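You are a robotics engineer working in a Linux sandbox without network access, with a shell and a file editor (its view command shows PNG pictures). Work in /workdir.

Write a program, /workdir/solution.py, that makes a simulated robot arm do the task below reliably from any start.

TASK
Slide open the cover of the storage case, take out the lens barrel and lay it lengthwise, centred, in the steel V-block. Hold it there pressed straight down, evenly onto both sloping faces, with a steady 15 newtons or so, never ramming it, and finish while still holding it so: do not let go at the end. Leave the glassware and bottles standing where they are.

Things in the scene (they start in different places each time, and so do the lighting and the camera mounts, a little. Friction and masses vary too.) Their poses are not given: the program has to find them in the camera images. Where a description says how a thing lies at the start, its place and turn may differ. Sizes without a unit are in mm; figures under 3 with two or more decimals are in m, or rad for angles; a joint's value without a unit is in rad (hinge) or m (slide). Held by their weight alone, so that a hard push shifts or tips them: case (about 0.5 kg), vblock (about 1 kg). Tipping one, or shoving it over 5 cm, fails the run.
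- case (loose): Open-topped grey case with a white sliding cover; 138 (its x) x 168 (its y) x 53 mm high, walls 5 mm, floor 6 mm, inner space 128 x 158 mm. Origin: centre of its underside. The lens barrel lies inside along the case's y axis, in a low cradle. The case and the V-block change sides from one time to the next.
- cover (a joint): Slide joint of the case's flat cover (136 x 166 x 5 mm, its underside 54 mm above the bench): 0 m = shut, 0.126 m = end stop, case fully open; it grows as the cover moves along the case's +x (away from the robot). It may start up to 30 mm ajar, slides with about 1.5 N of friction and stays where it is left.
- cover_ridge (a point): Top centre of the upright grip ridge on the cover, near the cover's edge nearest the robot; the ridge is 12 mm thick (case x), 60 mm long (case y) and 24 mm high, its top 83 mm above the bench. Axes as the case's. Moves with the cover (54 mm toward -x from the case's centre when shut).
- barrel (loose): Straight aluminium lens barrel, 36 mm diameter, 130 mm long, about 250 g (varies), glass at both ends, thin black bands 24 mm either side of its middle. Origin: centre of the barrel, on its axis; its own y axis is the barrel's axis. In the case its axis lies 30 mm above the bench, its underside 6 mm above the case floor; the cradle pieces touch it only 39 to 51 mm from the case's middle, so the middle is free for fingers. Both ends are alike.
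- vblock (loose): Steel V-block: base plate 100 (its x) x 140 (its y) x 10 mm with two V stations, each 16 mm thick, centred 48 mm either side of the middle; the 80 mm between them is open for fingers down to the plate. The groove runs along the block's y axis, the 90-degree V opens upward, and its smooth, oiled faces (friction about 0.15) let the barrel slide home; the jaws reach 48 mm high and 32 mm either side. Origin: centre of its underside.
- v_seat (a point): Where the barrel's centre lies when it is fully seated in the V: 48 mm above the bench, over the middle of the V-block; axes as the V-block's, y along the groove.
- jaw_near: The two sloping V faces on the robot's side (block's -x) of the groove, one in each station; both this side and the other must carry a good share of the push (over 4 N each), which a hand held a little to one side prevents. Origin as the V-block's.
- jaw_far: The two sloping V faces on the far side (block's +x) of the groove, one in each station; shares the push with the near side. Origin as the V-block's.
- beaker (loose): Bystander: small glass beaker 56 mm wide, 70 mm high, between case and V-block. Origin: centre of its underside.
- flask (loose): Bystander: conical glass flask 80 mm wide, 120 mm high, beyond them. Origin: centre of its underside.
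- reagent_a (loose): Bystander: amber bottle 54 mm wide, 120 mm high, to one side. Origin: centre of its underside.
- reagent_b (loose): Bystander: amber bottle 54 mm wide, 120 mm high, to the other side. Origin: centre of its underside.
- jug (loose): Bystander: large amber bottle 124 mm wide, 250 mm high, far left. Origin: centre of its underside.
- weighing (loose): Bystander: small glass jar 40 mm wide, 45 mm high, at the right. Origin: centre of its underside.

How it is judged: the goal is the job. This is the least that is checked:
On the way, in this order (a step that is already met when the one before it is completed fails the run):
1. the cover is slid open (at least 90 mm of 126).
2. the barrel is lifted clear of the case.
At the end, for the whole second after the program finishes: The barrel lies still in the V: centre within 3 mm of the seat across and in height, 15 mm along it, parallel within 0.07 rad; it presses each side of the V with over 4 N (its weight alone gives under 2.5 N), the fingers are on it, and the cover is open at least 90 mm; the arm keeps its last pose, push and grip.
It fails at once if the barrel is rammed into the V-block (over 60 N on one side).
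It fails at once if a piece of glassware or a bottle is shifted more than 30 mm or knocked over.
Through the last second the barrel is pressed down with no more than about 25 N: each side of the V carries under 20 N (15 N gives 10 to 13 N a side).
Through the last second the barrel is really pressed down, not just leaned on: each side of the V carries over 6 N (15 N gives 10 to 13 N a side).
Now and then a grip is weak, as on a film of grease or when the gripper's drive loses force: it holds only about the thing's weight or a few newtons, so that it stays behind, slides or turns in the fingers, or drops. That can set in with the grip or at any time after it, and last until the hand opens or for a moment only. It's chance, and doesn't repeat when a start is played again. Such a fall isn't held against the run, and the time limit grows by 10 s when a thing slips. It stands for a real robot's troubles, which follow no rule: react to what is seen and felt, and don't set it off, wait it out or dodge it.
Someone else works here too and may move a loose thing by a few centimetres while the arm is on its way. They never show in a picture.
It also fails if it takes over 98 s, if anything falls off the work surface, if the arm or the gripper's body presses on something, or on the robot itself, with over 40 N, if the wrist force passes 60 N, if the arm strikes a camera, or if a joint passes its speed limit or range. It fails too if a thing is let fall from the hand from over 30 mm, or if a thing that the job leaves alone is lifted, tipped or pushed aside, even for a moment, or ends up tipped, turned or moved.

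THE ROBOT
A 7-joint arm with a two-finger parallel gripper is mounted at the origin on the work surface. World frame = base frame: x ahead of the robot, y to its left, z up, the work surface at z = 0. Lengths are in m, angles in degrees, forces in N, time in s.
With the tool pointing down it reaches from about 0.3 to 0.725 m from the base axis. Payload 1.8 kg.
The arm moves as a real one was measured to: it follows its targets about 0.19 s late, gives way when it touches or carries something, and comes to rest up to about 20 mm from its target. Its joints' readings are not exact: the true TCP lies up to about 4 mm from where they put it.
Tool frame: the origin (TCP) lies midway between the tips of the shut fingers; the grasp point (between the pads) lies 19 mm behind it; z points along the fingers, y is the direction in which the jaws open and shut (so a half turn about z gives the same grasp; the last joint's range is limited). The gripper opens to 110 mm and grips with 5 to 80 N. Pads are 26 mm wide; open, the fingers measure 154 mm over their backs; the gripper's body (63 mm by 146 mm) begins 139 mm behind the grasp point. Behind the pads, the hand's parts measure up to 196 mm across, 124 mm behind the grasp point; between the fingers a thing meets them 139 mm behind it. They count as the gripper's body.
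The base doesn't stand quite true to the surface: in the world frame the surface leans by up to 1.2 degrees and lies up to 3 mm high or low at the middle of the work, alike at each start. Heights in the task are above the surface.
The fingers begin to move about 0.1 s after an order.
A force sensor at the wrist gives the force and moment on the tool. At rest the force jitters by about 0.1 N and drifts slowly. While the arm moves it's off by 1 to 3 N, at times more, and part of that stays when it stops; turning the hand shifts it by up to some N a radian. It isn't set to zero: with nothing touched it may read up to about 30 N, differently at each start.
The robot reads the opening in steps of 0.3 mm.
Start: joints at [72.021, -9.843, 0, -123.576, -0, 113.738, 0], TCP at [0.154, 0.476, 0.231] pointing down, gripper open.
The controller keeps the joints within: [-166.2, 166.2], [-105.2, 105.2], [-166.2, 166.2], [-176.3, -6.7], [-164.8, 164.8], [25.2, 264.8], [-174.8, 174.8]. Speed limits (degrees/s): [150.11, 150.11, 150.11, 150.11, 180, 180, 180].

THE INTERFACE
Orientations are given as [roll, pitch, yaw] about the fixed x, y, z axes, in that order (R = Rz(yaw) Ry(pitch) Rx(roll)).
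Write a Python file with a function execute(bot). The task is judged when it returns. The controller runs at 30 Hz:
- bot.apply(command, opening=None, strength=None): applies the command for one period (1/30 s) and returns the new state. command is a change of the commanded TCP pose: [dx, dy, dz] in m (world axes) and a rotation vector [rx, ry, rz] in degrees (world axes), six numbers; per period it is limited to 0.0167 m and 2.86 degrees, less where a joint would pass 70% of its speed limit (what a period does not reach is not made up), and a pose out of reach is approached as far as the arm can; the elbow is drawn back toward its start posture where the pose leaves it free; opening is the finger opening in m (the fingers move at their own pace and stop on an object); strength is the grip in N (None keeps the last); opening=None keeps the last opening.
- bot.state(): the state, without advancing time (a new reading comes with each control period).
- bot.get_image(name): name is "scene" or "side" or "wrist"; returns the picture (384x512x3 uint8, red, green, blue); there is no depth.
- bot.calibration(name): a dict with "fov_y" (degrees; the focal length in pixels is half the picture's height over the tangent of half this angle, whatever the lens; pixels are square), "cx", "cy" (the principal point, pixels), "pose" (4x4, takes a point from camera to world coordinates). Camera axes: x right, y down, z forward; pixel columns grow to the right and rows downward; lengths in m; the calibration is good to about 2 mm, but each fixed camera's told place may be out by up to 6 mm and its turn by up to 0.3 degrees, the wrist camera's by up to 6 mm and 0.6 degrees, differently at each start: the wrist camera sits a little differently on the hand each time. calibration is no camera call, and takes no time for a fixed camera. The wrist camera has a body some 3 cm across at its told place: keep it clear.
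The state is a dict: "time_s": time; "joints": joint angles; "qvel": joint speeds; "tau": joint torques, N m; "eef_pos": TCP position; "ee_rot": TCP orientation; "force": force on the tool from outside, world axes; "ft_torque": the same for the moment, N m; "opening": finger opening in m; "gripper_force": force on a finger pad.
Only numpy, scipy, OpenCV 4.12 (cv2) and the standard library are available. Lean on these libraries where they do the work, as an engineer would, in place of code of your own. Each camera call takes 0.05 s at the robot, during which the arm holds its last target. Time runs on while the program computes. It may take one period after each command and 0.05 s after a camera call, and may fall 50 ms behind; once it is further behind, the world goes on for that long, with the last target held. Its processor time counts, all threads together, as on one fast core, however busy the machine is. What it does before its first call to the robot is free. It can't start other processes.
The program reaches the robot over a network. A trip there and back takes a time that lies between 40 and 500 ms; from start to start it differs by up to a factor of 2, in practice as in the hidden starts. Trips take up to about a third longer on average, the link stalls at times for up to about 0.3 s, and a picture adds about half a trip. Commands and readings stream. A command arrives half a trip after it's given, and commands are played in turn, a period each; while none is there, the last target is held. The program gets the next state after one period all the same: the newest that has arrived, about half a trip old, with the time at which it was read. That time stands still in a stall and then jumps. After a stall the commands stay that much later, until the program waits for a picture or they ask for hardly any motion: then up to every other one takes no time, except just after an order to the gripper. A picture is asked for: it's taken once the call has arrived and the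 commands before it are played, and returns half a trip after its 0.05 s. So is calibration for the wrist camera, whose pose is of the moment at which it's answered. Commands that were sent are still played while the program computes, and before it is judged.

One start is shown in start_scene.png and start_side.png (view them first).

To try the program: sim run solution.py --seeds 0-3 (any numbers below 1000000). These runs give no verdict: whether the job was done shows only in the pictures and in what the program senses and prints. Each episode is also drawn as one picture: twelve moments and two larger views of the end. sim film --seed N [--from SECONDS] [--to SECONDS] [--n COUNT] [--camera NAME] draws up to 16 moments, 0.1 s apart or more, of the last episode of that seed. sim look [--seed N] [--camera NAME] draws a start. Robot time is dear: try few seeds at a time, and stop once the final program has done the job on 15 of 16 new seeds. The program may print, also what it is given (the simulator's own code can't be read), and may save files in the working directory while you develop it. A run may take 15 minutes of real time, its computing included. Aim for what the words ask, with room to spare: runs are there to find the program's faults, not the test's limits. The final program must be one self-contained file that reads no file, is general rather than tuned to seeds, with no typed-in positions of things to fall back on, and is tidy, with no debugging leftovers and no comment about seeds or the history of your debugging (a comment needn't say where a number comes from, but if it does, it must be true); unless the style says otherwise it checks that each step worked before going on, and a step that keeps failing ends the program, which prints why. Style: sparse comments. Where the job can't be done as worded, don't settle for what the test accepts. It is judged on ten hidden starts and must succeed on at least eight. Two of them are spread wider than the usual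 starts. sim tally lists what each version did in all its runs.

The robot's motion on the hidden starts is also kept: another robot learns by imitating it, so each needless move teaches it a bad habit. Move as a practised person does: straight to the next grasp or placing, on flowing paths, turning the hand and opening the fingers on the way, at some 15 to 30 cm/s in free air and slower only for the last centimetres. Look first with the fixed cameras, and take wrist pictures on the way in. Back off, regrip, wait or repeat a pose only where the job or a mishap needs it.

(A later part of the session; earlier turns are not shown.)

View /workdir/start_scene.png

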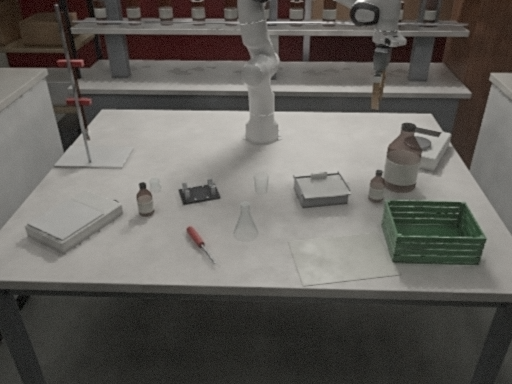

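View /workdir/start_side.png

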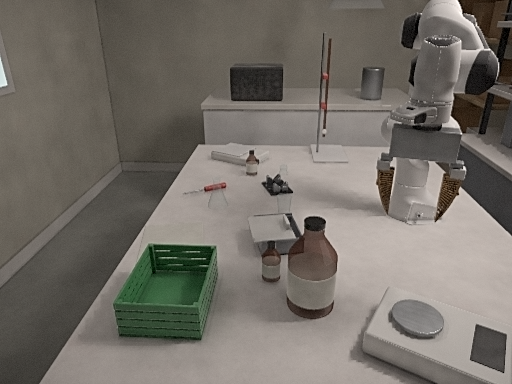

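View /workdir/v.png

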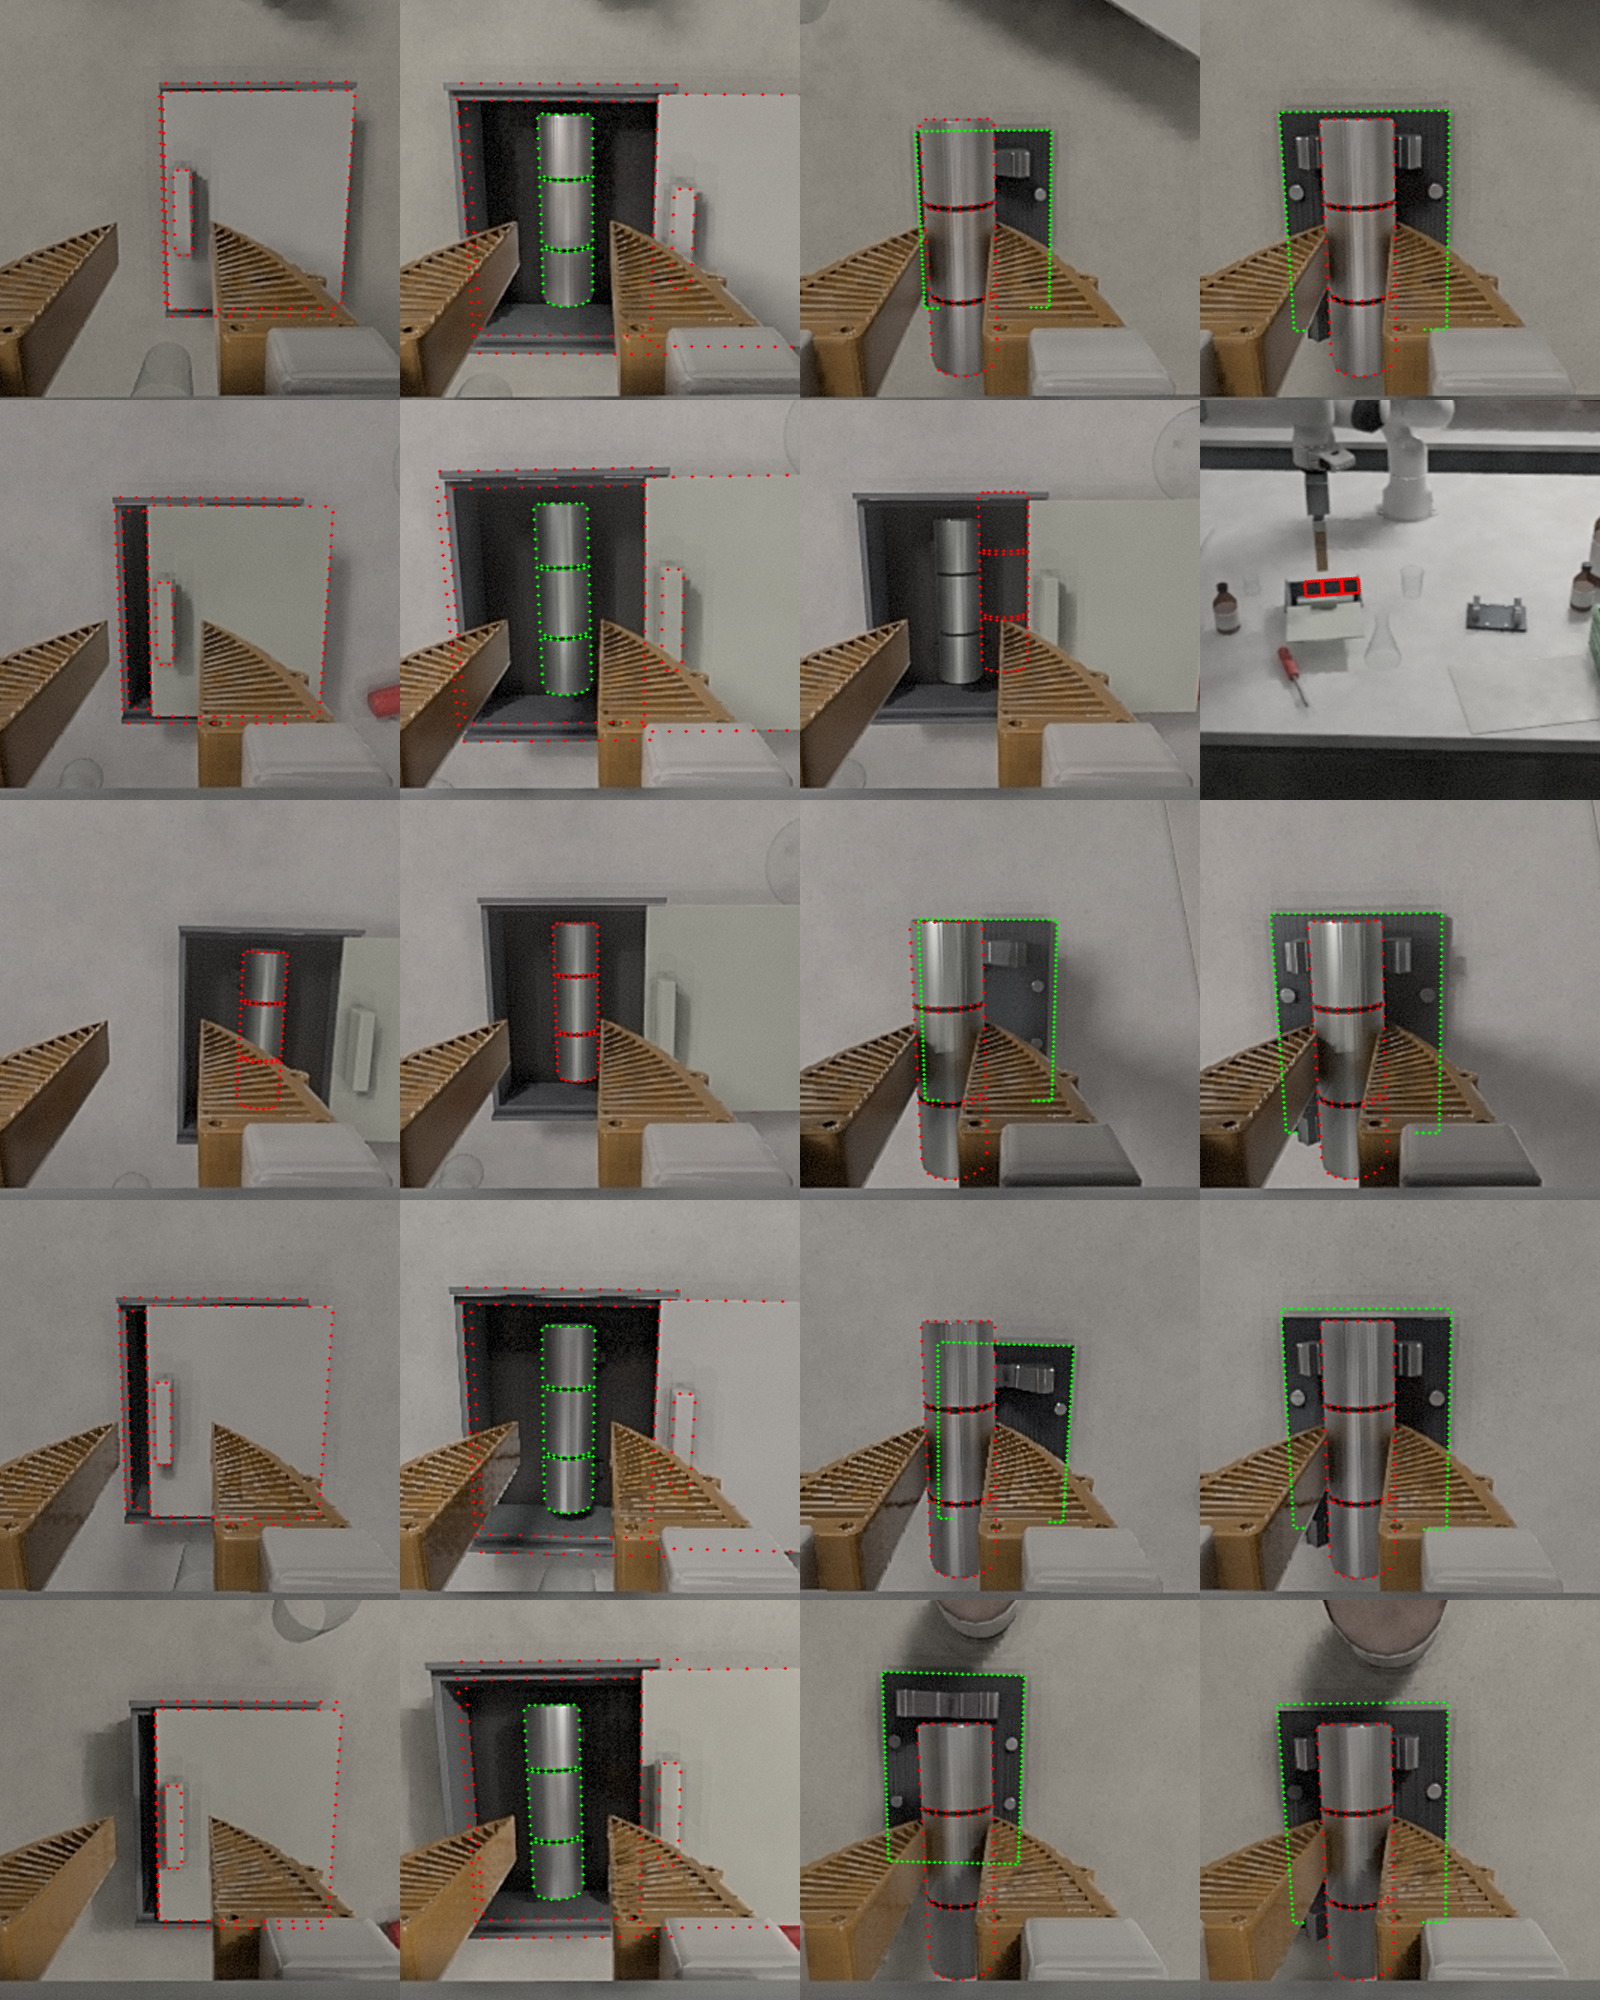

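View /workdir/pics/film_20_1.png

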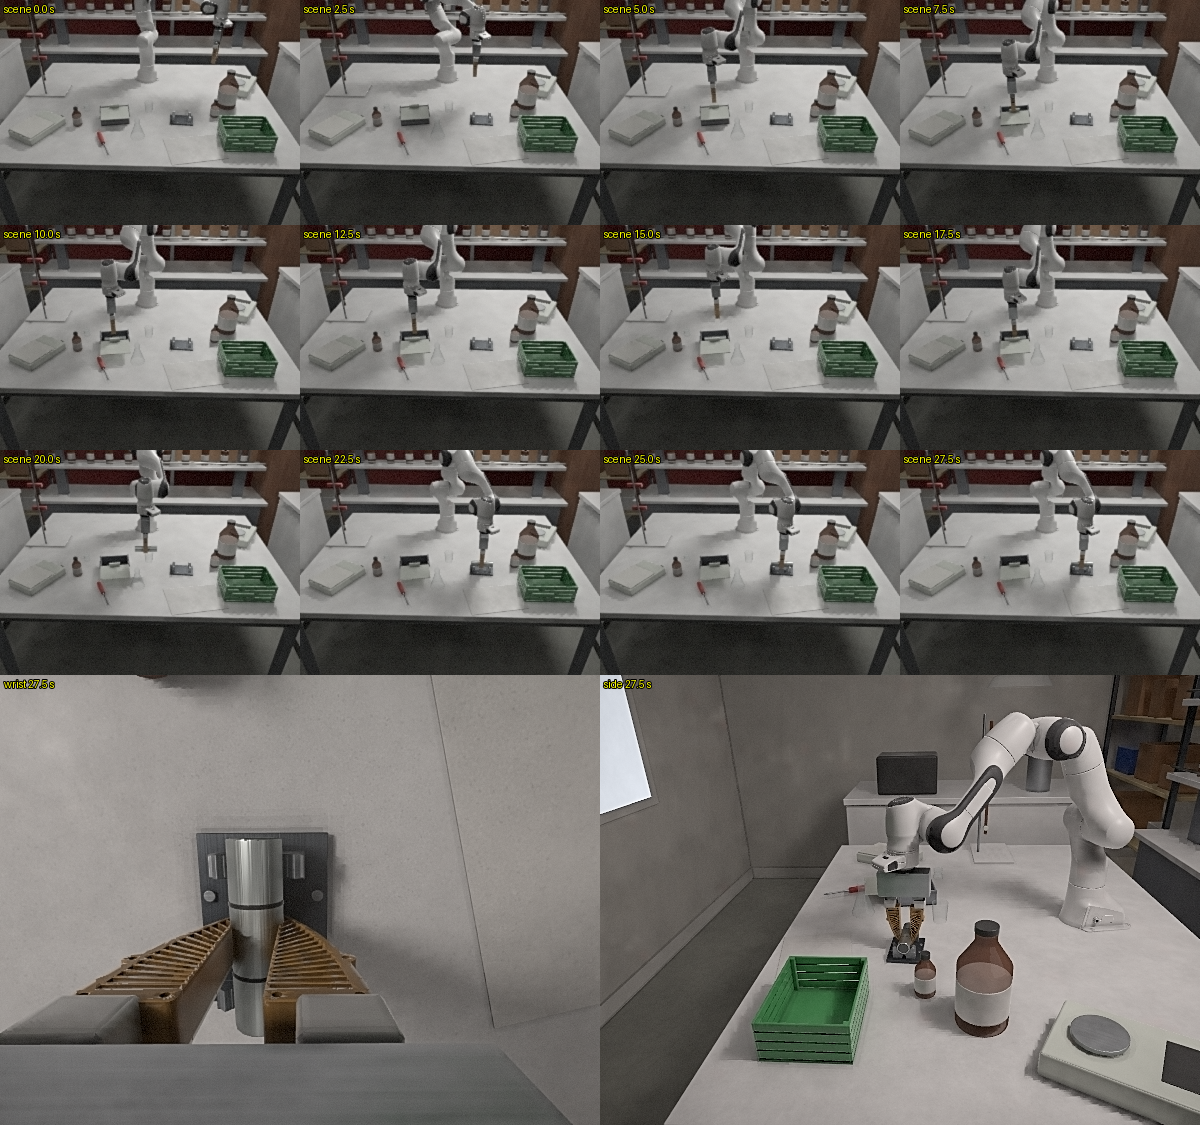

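```bash
cd /workdir; python3 show.py t 992 | grep -E "^[0-9]" | tail -30;echo; python3 show.py t 16900 | grep -E "^[0-9]" | tail -28; echo; python3 show.py t 17668 | grep -E "^[0-9]" | tail -38
```

```text
536 20.66 [573.6 213.6 104.9  85.7] [ -3.8 -36.7  24.1] [-0.9 -0.3  0.7] F [-0.3  0.7 -2.3] [1.  0.2 0.6] L [0.  0.  2.5] T [ 1.9 -1.8  2.5] 30.7 55
540 20.79 [573.8 224.9  94.1  85.7] [ -4.8 -23.2  27.9] [-0.7 -0.2  0.4] F [-0.   1.7 -1.3] [1.7 0.2 0.4] L [0.  0.  2.5] T [ 2.1 -1.9  2.3] 30.7 55
544 20.92 [573.9 229.   90.2  85.7] [ -6.1 -13.3  19.7] [-0.3 -0.   0.3] F [-0.4 -0.1 -2.9] [0.4 0.  0.4] L [0.  0.  2.5] T [ 2.6 -2.2  1.8] 30.7 55
548 21.31 [573.9 229.3  90.   85.7] [-3.   0.1 -4.7] [ 0.3  0.1 -0.1] F [ 0.2  0.5 -3.3] [-0.3 -0.6  0.5] L [0.  0.  2.5] T [ 3.4 -2.4  1.5] 30.7 55
552 21.46 [574.4 229.1  88.9  85.6] [-0.5 -1.2 -1.8] [ 0.1  0.  -0.3] F [ 0.1  0.2 -2.4] [-0.7 -0.4  0.5] L [0.  0.  2.5] T [ 3.8 -2.3  2.2] 30.7 55
556 21.59 [577.7 228.   81.7  85.6] [-2.6 -0.3  6.2] [-0.1  0.  -0.3] F [ 0.3  0.4 -2.6] [-0.3 -0.4  0.5] L [0.  0.  2.5] T [ 3.9 -2.1  2.3] 30.7 55
560 21.71 [582.4 226.5  69.   85.4] [-7.1  0.8 18.8] [-0.1  0.1 -0.1] F [-0.   0.5 -2.1] [-0.1 -0.1  0.4] L [0.  0.  2.5] T [ 3.8 -1.8  2.2] 30.7 55
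564 21.84 [584.2 225.9  56.6  85.3] [-7.5  0.3 27.4] [-0.1  0.1 -0.1] F [ 0.1  0.4 -1.3] [-0.2  0.4  0.5] L [0.  0.  2.5] T [ 3.7 -1.5  2.2] 30.7 55
568 21.98 [584.3 225.9  47.2  85.1] [-3.8 -1.5 24.9] [-0.1  0.1 -0.2] F [ 0.  -0.4 -2. ] [-0.4 -0.6  0.4] L [0.  0.  2.5] T [ 3.7 -1.   2.3] 30.7 55
572 22.12 [584.3 225.9  41.9  85. ] [-1.8 -2.6 14.1] [ 0.   0.1 -0.2] F [ 0.9  0.3 -3.7] [-0.7 -0.5  0.4] L [0.  0.  2.5] T [ 4.  -0.5  2.4] 30.7 55
576 22.25 [584.3 225.9  37.9  84.9] [-1.6 -2.3  6.6] [ 0.2  0.2 -0.1] F [ 1.1  0.3 -3.3] [-0.4 -0.4  0.4] L [0.  0.  2.5] T [4.3 0.  2.4] 30.7 55
580 22.39 [584.3 225.9  34.8  84.9] [-1.7 -1.3  3.1] [ 0.2  0.2 -0. ] F [ 0.3  0.5 -3.1] [-0.2 -0.3  0.5] L [0.  0.  2.5] T [4.7 0.4 2.3] 30.7 55
584 22.52 [584.3 225.9  33.7  84.9] [-2.  -0.6  2.3] [0.2 0.3 0.1] F [-0.8  0.1 -1.7] [-0.1  2.7  1. ] L [0.  0.  2.5] T [5.  0.6 2.3] 30.7 55
588 22.66 [582.1 225.7  35.6  84.9] [-0.1  0.2 -0.1] [0.2 0.3 0.1] F [-0.9  0.1 -1.6] [-0.3  3.3  0.9] L [0.  0.  2.5] T [5.3 0.7 2.3] 30.7 55
592 22.78 [582.1 225.7  35.6  84.9] [-0.2  0.4 -0.4] [0.2 0.3 0.1] F [-1.1  0.1 -1.4] [-0.5  3.9  1.1] L [-1.5 -0.  -0.5] T [5.3 0.7 2.3] 30.7 55
596 22.90 [582.1 225.7  35.6  84.9] [-0.2  0.3 -0.5] [0.2 0.3 0. ] F [-0.7  0.4 -1.3] [0.3 3.3 1.1] L [-2.   0.2 -3.4] T [5.3 0.7 2.3] 30.7 55
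600 23.05 [582.1 225.7  35.6  84.9] [-1.   1.  -0.9] [0.3 0.3 0.1] F [ 0.2  0.6 -2.2] [ 0.2 -0.2  0.4] L [-1.8  0.1 -6.3] T [5.3 0.7 2.3] 30.7 55
604 23.18 [582.1 225.7  35.6  84.9] [-3.9  0.8 -3.4] [0.7 0.3 0.1] F [ 0.9  0.3 -2.3] [-0.  -0.8  0.5] L [-1.8  0.1 -9.2] T [5.3 0.7 2.3] 30.7 55
608 23.32 [582.1 225.7  35.6  84.9] [-4.9  0.4 -4.9] [0.8 0.3 0.2] F [2.1 0.8 2. ] [ 1.9 -6.3  0.6] L [ -0.5   0.2 -12.1] T [5.3 0.7 2.3] 30.7 55
612 23.46 [582.1 225.7  35.6  84.9] [-4.9  0.3 -5.1] [0.8 0.3 0.3] F [2.2 0.9 4.1] [ 2.  -5.9  1.2] L [  0.1   0.3 -15. ] T [5.3 0.7 2.3] 30.7 55
616 23.59 [582.1 225.7  35.6  84.9] [-4.9  0.3 -5.2] [0.8 0.3 0.3] F [1.1 0.7 7.2] [ 1.4 -2.3  0.9] L [ -0.2   0.3 -15. ] T [5.3 0.7 2.3] 30.7 55
620 23.72 [582.1 225.7  35.6  84.9] [-4.9  0.3 -5.3] [0.8 0.3 0.3] F [0.6 0.5 9.2] [ 0.9 -0.5  0.8] L [ -0.6   0.3 -15. ] T [5.3 0.7 2.3] 30.7 55
624 23.85 [582.1 225.7  35.6  84.9] [-4.9  0.3 -5.4] [0.8 0.3 0.3] F [ 0.6  0.3 10.6] [ 0.3 -0.4  0.8] L [ -0.7   0.3 -15. ] T [5.3 0.7 2.3] 30.7 55
628 23.99 [582.1 225.7  35.6  84.9] [-4.9  0.3 -5.5] [0.8 0.3 0.3] F [ 0.7  0.3 11.8] [-0.3 -0.4  0.7] L [ -0.7   0.3 -15. ] T [5.3 0.7 2.3] 30.7 55
632 24.12 [582.1 225.7  35.6  84.9] [-5.   0.3 -5.5] [0.9 0.3 0.3] F [ 0.5  0.1 12.8] [-0.6  0.2  0.8] L [ -0.8   0.3 -15. ] T [5.3 0.7 2.3] 30.7 55
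636 24.26 [582.1 225.7  35.6  84.9] [-5.   0.2 -5.5] [0.9 0.3 0.3] F [ 0.2 -0.  13.4] [-1.1  1.6  0.8] L [ -1.1   0.2 -15. ] T [5.3 0.7 2.3] 30.7 55
640 24.39 [582.1 225.7  35.6  84.9] [-4.9  0.2 -5.6] [0.9 0.3 0.3] F [-0.2 -0.2 14. ] [-1.6  2.3  0.7] L [ -1.5   0.1 -15.3] T [5.3 0.7 2.3] 30.7 55
644 24.52 [582.1 225.7  35.6  84.9] [-5.   0.3 -5.6] [0.9 0.3 0.3] F [-0.1 -0.2 14.3] [-1.7  2.3  0.6] L [ -1.8   0.  -15.1] T [5.3 0.7 2.3] 30.7 55
648 24.93 [582.1 225.7  35.6  84.9] [-5.   0.2 -5.6] [0.9 0.3 0.3] F [ 0.  -0.2 14.5] [-1.9  1.9  0.6] L [ -2.4  -0.2 -14.9] T [5.3 0.7 2.3] 30.7 55
652 25.06 [582.1 225.7  35.6  84.9] [-5.   0.2 -5.6] [0.9 0.3 0.3] F [ 0.  -0.2 14.4] [-1.9  1.7  0.6] L [ -2.6  -0.2 -14.8] T [5.3 0.7 2.3] 30.7 55

372 14.31 [450.8 216.1 108.5  75.3] [  6.9 -59.6  20.9] [-0.5  0.5  3.6] F [ 0.7  0.9 -2.6] [0.5 0.1 0.1] L [0.  0.  2.5] T [ 1.6 -3.8  3.5] 32.7 55
376 14.44 [448.7 228.7  96.4  75.3] [  0.7 -42.   32. ] [-0.9  0.4  1.5] F [-0.7  1.3 -1.9] [1.6 1.1 0. ] L [0.  0.  2.5] T [ 1.8 -3.7  3.4] 32.7 55
380 14.57 [447.8 234.7  90.7  75.3] [ -3.1 -27.   30.8] [-0.9  0.   0.7] F [-0.4  0.4 -1.4] [2.2 1.1 0.1] L [0.  0.  2.5] T [ 2.4 -3.7  3.1] 32.7 55
384 14.71 [447.6 235.4  90.   75.3] [ -4.9 -15.6  16.8] [-0.8  0.2  0.4] F [-0.6  0.4 -2.2] [0.3 0.3 0.1] L [0.  0.  2.5] T [ 3.5 -4.1  2.6] 32.7 55
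388 15.36 [447.5 235.8  89.7  75.3] [-0.5 -5.6 -1. ] [-0.2 -0.  -0.2] F [-0.  -0.  -2.1] [-0.2 -0.2  0.1] L [0.  0.  2.5] T [ 3.7 -3.4  3.2] 32.7 55
392 15.50 [446.2 240.1  86.   75.2] [ 0.6 -9.6  2.7] [-0.2 -0.  -0.1] F [-0.  -0.  -2.4] [-0.2  0.3  0.1] L [0.  0.  2.5] T [ 3.9 -2.7  3.7] 32.7 55
396 15.61 [443.1 250.   77.3  74.9] [  3.6 -19.1  11.4] [-0.2 -0.   0.3] F [ 0.1 -0.2 -2.5] [-0.4  0.  -0.1] L [0.  0.  2.5] T [ 4.1 -1.9  4.1] 32.7 55
400 15.74 [440.5 258.2  66.7  74.5] [  5.  -25.4  21.5] [-0.2  0.   0.6] F [ 0.6 -0.8 -2. ] [-1.3 -0.1  0.1] L [0.  0.  2.5] T [ 4.3 -1.3  4.3] 32.7 55
404 15.88 [439.8 260.5  55.5  74.2] [  3.1 -20.6  28.8] [-0.3  0.1  0.8] F [ 0.3 -0.9 -1.9] [-0.9 -0.2 -0. ] L [0.  0.  2.5] T [ 4.7 -0.9  4.5] 32.7 55
408 16.01 [439.7 260.6  47.   73.8] [-1.  -9.7 28.8] [-0.3  0.1  1. ] F [-0.5 -0.2 -2.3] [ 0.6  0.6 -0.1] L [0.  0.  2.5] T [ 5.3 -0.6  4.5] 32.7 55
412 16.14 [439.7 260.6  42.1  73.6] [-3.4 -2.4 23.1] [-0.2  0.1  1. ] F [-0.8  0.5 -2.2] [ 1.   0.5 -0. ] L [0.  0.  2.5] T [ 6.  -0.4  4.4] 32.7 55
416 16.30 [439.7 260.6  38.2  73.5] [-2.6 -1.2 14.3] [0.1 0.1 0.7] F [-0.2 -0.1 -1.9] [ 0.2 -0.1 -0. ] L [0.  0.  2.5] T [ 6.7 -0.3  4.2] 32.7 55
420 16.39 [439.7 260.6  35.4  73.4] [-1.6 -2.3 11.3] [0.2 0.1 0.5] F [-0.5 -0.5 -2.4] [-0.2 -0.2  0.1] L [0.  0.  2.5] T [7.2 0.  4.3] 32.7 55
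424 16.54 [439.7 260.6  34.6  73.4] [-0.8 -3.6  6.5] [0.3 0.2 0.2] F [-1.4 -0.2 -1. ] [0.4 4.1 0.4] L [0.  0.  2.5] T [7.4 0.6 4.3] 32.7 55
428 16.70 [438.2 257.5  39.8  73.4] [-0.2  0.7 -0.4] [0.3 0.2 0.2] F [-1.9 -0.2 -0.2] [0.3 5.2 0.5] L [-1.1  0.3  1.7] T [7.5 1.  4.3] 32.7 55
432 16.81 [438.2 257.5  39.8  73.4] [-0.3  1.2 -0.6] [0.3 0.2 0.3] F [-1.9 -0.1 -0.7] [0.1 5.3 0.5] L [-1.4  0.3 -1.2] T [7.5 1.  4.3] 32.7 55
436 16.95 [438.2 257.5  39.8  73.4] [-0.1  1.3 -0.6] [0.2 0.3 0.3] F [-2.3  0.2 -0.7] [0.8 6.6 0.5] L [-2.3  0.5 -4.1] T [7.5 1.  4.3] 32.7 55
440 17.07 [438.2 257.5  39.8  73.4] [-0.1  1.4 -0.6] [0.2 0.3 0.3] F [-2.   0.   0.3] [0.4 5.6 0.4] L [-2.6  0.6 -7. ] T [7.5 1.  4.3] 32.7 55
444 17.19 [438.2 257.5  39.8  73.4] [-0.3  1.5 -0.7] [0.3 0.3 0.2] F [-0.6  0.2 -1. ] [0.8 2.  0.3] L [-2.3  0.6 -9.9] T [7.5 1.  4.3] 32.7 55
448 17.32 [438.2 257.5  39.8  73.4] [-1.9  1.6 -2.3] [0.5 0.3 0.1] F [-0.6 -0.1 -0.6] [1.8 2.2 0.7] L [ -2.1   0.6 -12.8] T [7.5 1.  4.3] 32.7 55
452 17.48 [438.2 257.5  39.8  73.4] [-3.8  1.5 -4.1] [0.7 0.4 0.1] F [-1.5 -0.7  7.4] [-1.2  4.5  0.6] L [ -2.8   0.4 -15. ] T [7.5 1.  4.3] 32.7 55
456 17.62 [438.2 257.5  39.8  73.4] [-3.8  1.5 -4.2] [0.7 0.4 0.1] F [-2.  -0.8 10. ] [-2.   6.2  0.7] L [ -3.4   0.5 -15. ] T [7.5 1.  4.3] 32.7 55
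460 17.76 [438.2 257.5  39.8  73.4] [-3.9  1.4 -4.2] [0.7 0.4 0.1] F [-1.9 -0.9 12.5] [-2.7  6.5  0.6] L [ -3.9   0.4 -15. ] T [7.5 1.  4.3] 32.7 55
464 17.88 [438.2 257.5  39.8  73.4] [-3.9  1.4 -4.3] [0.7 0.5 0.1] F [-1.7 -1.1 14.4] [-3.1  5.8  0.5] L [ -4.1   0.3 -15. ] T [7.5 1.  4.3] 32.7 55
468 18.02 [438.2 257.5  39.8  73.4] [-4.   1.4 -4.3] [0.7 0.5 0.1] F [-1.4 -1.2 15.7] [-3.2  4.8  0.4] L [ -4.3   0.1 -14.7] T [7.5 1.  4.3] 32.7 55
472 18.15 [438.2 257.5  39.8  73.4] [-4.   1.4 -4.4] [0.7 0.5 0.1] F [-0.9 -1.1 15.8] [-3.   3.5  0.4] L [ -4.3   0.1 -14.5] T [7.5 1.  4.3] 32.7 55
476 18.60 [438.2 257.5  39.8  73.4] [-4.   1.3 -4.4] [0.7 0.5 0.1] F [-0.6 -0.7 15.1] [-1.8  2.5  0.3] L [ -4.2  -0.  -14.5] T [7.5 1.  4.3] 32.7 55
480 18.74 [438.2 257.5  39.8  73.4] [-4.   1.3 -4.4] [0.7 0.5 0.1] F [-0.6 -0.7 15.2] [-1.7  2.4  0.3] L [ -4.5  -0.2 -14.4] T [7.5 1.  4.3] 32.7 55

344 13.57 [ 446.8 -256.9  101.9   70.9] [ 7.  67.6 28.1] [-0.1 -0.6 -0.5] F [-0.6 -0.5 -3.4] [-1.   0.6  0.1] L [0.  0.  2.5] T [ 1.9 -0.3  4.2] 32.7 55
348 13.72 [ 445.  -266.5   92.6   70.9] [-0.2 44.8 36.6] [-0.4 -0.4 -0.4] F [-1.  -1.6 -1.7] [-2.1  1.1  0. ] L [0.  0.  2.5] T [ 2.3 -0.5  4. ] 32.7 55
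352 13.84 [ 444.5 -269.2   90.1   70.9] [-4.  27.3 31.1] [-0.4 -0.2 -0.3] F [-0.4 -2.  -1.8] [-2.8  1.   0. ] L [0.  0.  2.5] T [ 3.2 -0.3  3.5] 32.7 55
356 14.36 [ 444.4 -269.2   90.    70.9] [-4.6  5.1 -4. ] [0.4 0.  0.1] F [ 0.1 -0.1 -2.9] [-0.4 -0.1  0.1] L [0.  0.  2.5] T [ 4.3 -0.5  3.7] 32.7 55
360 14.50 [ 444.8 -270.8   88.2   70.9] [-2.1  7.4 -0.7] [0.2 0.  0.3] F [ 0.2 -0.1 -2.6] [-0.4 -0.5  0. ] L [0.  0.  2.5] T [ 5.  -1.4  4.5] 32.7 55
364 14.62 [ 446.1 -277.6   80.8   70.7] [-2.7 13.9  7.2] [0.1 0.  0.5] F [-0.1  0.2 -2.6] [-0.3  0.1  0. ] L [0.  0.  2.5] T [ 5.3 -2.3  5.1] 32.7 55
368 14.77 [ 447.9 -286.9   69.4   70.4] [-4.4 22.3 18.9] [ 0.1 -0.   0.7] F [-0.3  0.7 -2.6] [-0.   0.4  0.1] L [0.  0.  2.5] T [ 5.5 -3.2  5.5] 32.7 55
372 14.90 [ 448.8 -292.    57.5   70. ] [-4.1 22.8 29.8] [-0.  -0.1  0.8] F [-0.2  0.7 -1.8] [0.8 0.4 0.1] L [0.  0.  2.5] T [ 5.6 -3.8  5.8] 32.7 55
376 15.03 [ 449.  -292.8   46.9   69.7] [-1.8 14.1 34.4] [-0.2 -0.2  0.7] F [-0.6 -0.5 -1.6] [-0.4  0.   0.1] L [0.  0.  2.5] T [ 5.5 -3.9  5.8] 32.7 55
380 15.18 [ 449.  -292.8   40.1   69.4] [-0.7  3.1 27.2] [-0.2 -0.   0.5] F [-0.6 -0.1 -2.4] [-1.8  0.  -0. ] L [0.  0.  2.5] T [ 5.4 -3.7  5.6] 32.7 55
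384 15.31 [ 449.  -292.8   35.9   69.2] [-1.1 -0.1 17.1] [0.1 0.1 0.4] F [-0.6 -0.5 -2.5] [-1.   0.4  0.1] L [0.  0.  2.5] T [ 5.4 -3.6  5.5] 32.7 55
388 15.43 [ 449.  -292.8   32.2   69.1] [-0.7  0.6 11.2] [0.3 0.1 0.4] F [-0.  -0.  -2.9] [-0.5 -0.1  0. ] L [0.  0.  2.5] T [ 5.6 -3.6  5.4] 32.7 55
392 15.57 [ 449.  -292.8   30.3   69.1] [0.3 1.6 7.8] [0.4 0.1 0.5] F [-0.3  0.2 -2.6] [-0.2 -0.2  0. ] L [0.  0.  2.5] T [ 5.7 -3.8  5.4] 32.7 55
396 15.69 [ 449.  -292.8   30.    69.1] [1.1 1.7 6.1] [0.3 0.  0.6] F [-0.   0.3 -2.4] [-0.4 -0.2  0.1] L [0.  0.  2.5] T [ 5.6 -4.1  5.4] 32.7 55
400 15.82 [ 450.1 -291.1   36.1   69.1] [ 0.6 -0.4 -1.7] [0.2 0.  0.5] F [-0.2  0.2 -2.5] [-0.4 -0.1  0.1] L [0.  0.1 0.3] T [ 5.6 -4.1  5.4] 32.7 55
404 15.97 [ 450.1 -291.1   36.1   69.1] [ 0.8 -0.9 -2.7] [ 0.1 -0.1  0.4] F [ 0.  -0.  -2.7] [-0.8 -0.1  0.1] L [ 0.   0.1 -2.6] T [ 5.6 -4.1  5.4] 32.7 55
408 16.11 [ 450.1 -291.1   36.1   69.1] [ 1.4 -0.4 -2.6] [ 0.1 -0.1  0.4] F [-0.4 -0.  -2.3] [-0.6 -0.1  0.1] L [-0.2  0.1 -5.5] T [ 5.6 -4.1  5.4] 32.7 55
412 16.23 [ 450.1 -291.1   36.1   69.1] [ 2.   0.7 -2.8] [ 0.1 -0.2  0.3] F [ 0.2 -0.2 -2.5] [-0.3  0.2  0. ] L [-0.1  0.1 -8.5] T [ 5.6 -4.1  5.4] 32.7 55
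416 16.38 [ 450.1 -291.1   36.1   69.1] [ 1.8  1.6 -3.3] [ 0.2 -0.2  0.3] F [ 0.4 -0.2 -2.3] [-0.6 -0.5 -0. ] L [  0.2  -0.  -11.4] T [ 5.6 -4.1  5.4] 32.7 55
420 16.51 [ 450.1 -291.1   36.1   69.1] [-1.   3.1 -6. ] [ 0.5 -0.2  0.2] F [ 0.3 -0.5 -2.1] [-0.5 -0.2 -0.1] L [  0.2  -0.1 -14.3] T [ 5.6 -4.1  5.4] 32.7 55
424 16.64 [ 450.1 -291.1   36.1   69.1] [-1.9  3.7 -7.5] [ 0.7 -0.2  0.2] F [ 2.3 -1.3  0.9] [-4.7 -7.5  0. ] L [  1.8  -0.8 -15. ] T [ 5.6 -4.1  5.4] 32.7 55
428 16.77 [ 450.1 -291.1   36.1   69.1] [-2.   3.9 -7.9] [ 0.7 -0.2  0.2] F [ 2.3 -1.4  1.8] [-4.3 -8.2 -0.2] L [  2.6  -1.2 -15. ] T [ 5.6 -4.1  5.4] 32.7 55
432 16.79 [ 450.1 -291.1   36.1   69.1] [-2.1  4.  -8.1] [ 0.8 -0.2  0.2] F [ 2.4 -1.4  1.7] [-4.2 -8.4  0. ] L [  3.   -1.4 -15. ] T [ 5.6 -4.1  5.4] 32.7 55
436 17.03 [ 450.1 -291.1   36.1   69.1] [-1.9  4.2 -9.3] [ 0.8 -0.2  0. ] F [0.1 0.1 6.4] [ 0.1  0.4 -0.5] L [  1.9  -0.9 -15. ] T [ 5.6 -4.1  5.4] 32.7 55
440 17.16 [ 450.1 -291.1   36.1   69.1] [-1.9  4.2 -9.3] [ 0.8 -0.2  0. ] F [-0.8  0.6  7.2] [ 1.4  2.9 -0.7] L [  1.3  -0.5 -15. ] T [ 5.6 -4.1  5.4] 32.7 55
444 17.31 [ 450.1 -291.1   36.1   69.1] [-1.8  4.2 -9.3] [ 0.8 -0.2  0. ] F [-1.7  1.1  8. ] [ 3.1  6.  -0.6] L [  0.7  -0.3 -15. ] T [ 5.6 -4.1  5.4] 32.7 55
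448 17.43 [ 450.1 -291.1   36.1   69.1] [-1.9  4.2 -9.4] [ 0.8 -0.2  0. ] F [-1.9  1.3  9.3] [ 3.9  6.6 -0.6] L [ -0.2   0.3 -17.6] T [ 5.6 -4.1  5.4] 32.7 55
452 17.56 [ 450.1 -291.1   36.1   69.1] [-1.9  4.2 -9.4] [ 0.8 -0.2  0. ] F [-1.8  1.4  9.7] [ 3.9  6.4 -0.5] L [ -0.7   0.5 -18.5] T [ 5.6 -4.1  5.4] 32.7 55
456 17.71 [ 450.1 -291.1   36.1   69.1] [-1.9  4.2 -9.4] [ 0.8 -0.2  0. ] F [-1.6  1.3 10.1] [ 4.1  6.2 -0.5] L [ -1.1   0.8 -19.3] T [ 5.6 -4.1  5.4] 32.7 55
460 17.84 [ 450.1 -291.1   36.1   69.1] [-1.9  4.3 -9.5] [ 0.8 -0.2  0. ] F [-1.9  1.7 12.2] [ 4.8  6.6 -0.2] L [ -1.6   1.1 -19.5] T [ 5.6 -4.1  5.4] 32.7 55
464 17.97 [ 450.1 -291.1   36.1   69.1] [-2.   4.3 -9.5] [ 0.8 -0.2 -0. ] F [-1.8  1.7 13.9] [ 5.3  6.9 -0.3] L [ -2.2   1.5 -19.2] T [ 5.6 -4.1  5.4] 32.7 55
468 18.11 [ 450.1 -291.1   36.1   69.1] [-2.   4.3 -9.6] [ 0.8 -0.2 -0. ] F [-1.6  1.5 15.2] [ 4.6  5.9 -0.3] L [ -2.8   1.8 -18.6] T [ 5.6 -4.1  5.4] 32.7 55
472 18.24 [ 450.1 -291.1   36.1   69.1] [-2.1  4.4 -9.6] [ 0.8 -0.2 -0. ] F [-0.9  1.2 15.5] [ 3.5  4.  -0.3] L [ -2.8   1.9 -18.3] T [ 5.6 -4.1  5.4] 32.7 55
476 18.38 [ 450.1 -291.1   36.1   69.1] [-2.1  4.4 -9.6] [ 0.8 -0.3 -0. ] F [-0.4  0.8 15.1] [ 2.3  2.2 -0.3] L [ -2.6   1.9 -18.3] T [ 5.6 -4.1  5.4] 32.7 55
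480 18.51 [ 450.1 -291.1   36.1   69.1] [-2.1  4.4 -9.7] [ 0.8 -0.3 -0. ] F [ 0.   0.5 14.6] [ 1.1  0.5 -0.4] L [ -2.4   1.9 -18.4] T [ 5.6 -4.1  5.4] 32.7 55
484 18.97 [ 450.1 -291.1   36.1   69.1] [-2.1  4.5 -9.6] [ 0.8 -0.3 -0. ] F [ 0.2  0.2 14.3] [-0.1  0.1 -0. ] L [ -2.3   1.9 -18.6] T [ 5.6 -4.1  5.4] 32.7 55
488 19.17 [ 450.1 -291.1   36.1   69.1] [-2.1  4.5 -9.6] [ 0.8 -0.3 -0. ] F [ 0.2  0.1 14.3] [-0.1 -0.2 -0.2] L [ -2.2   1.9 -18.8] T [ 5.6 -4.1  5.4] 32.7 55
492 19.32 [ 450.1 -291.1   36.1   69.1] [-2.1  4.5 -9.6] [ 0.8 -0.3 -0. ] F [ 0.2  0.1 14.3] [-0.3  0.  -0.1] L [ -2.1   1.8 -19. ] T [ 5.6 -4.1  5.4] 32.7 55
```

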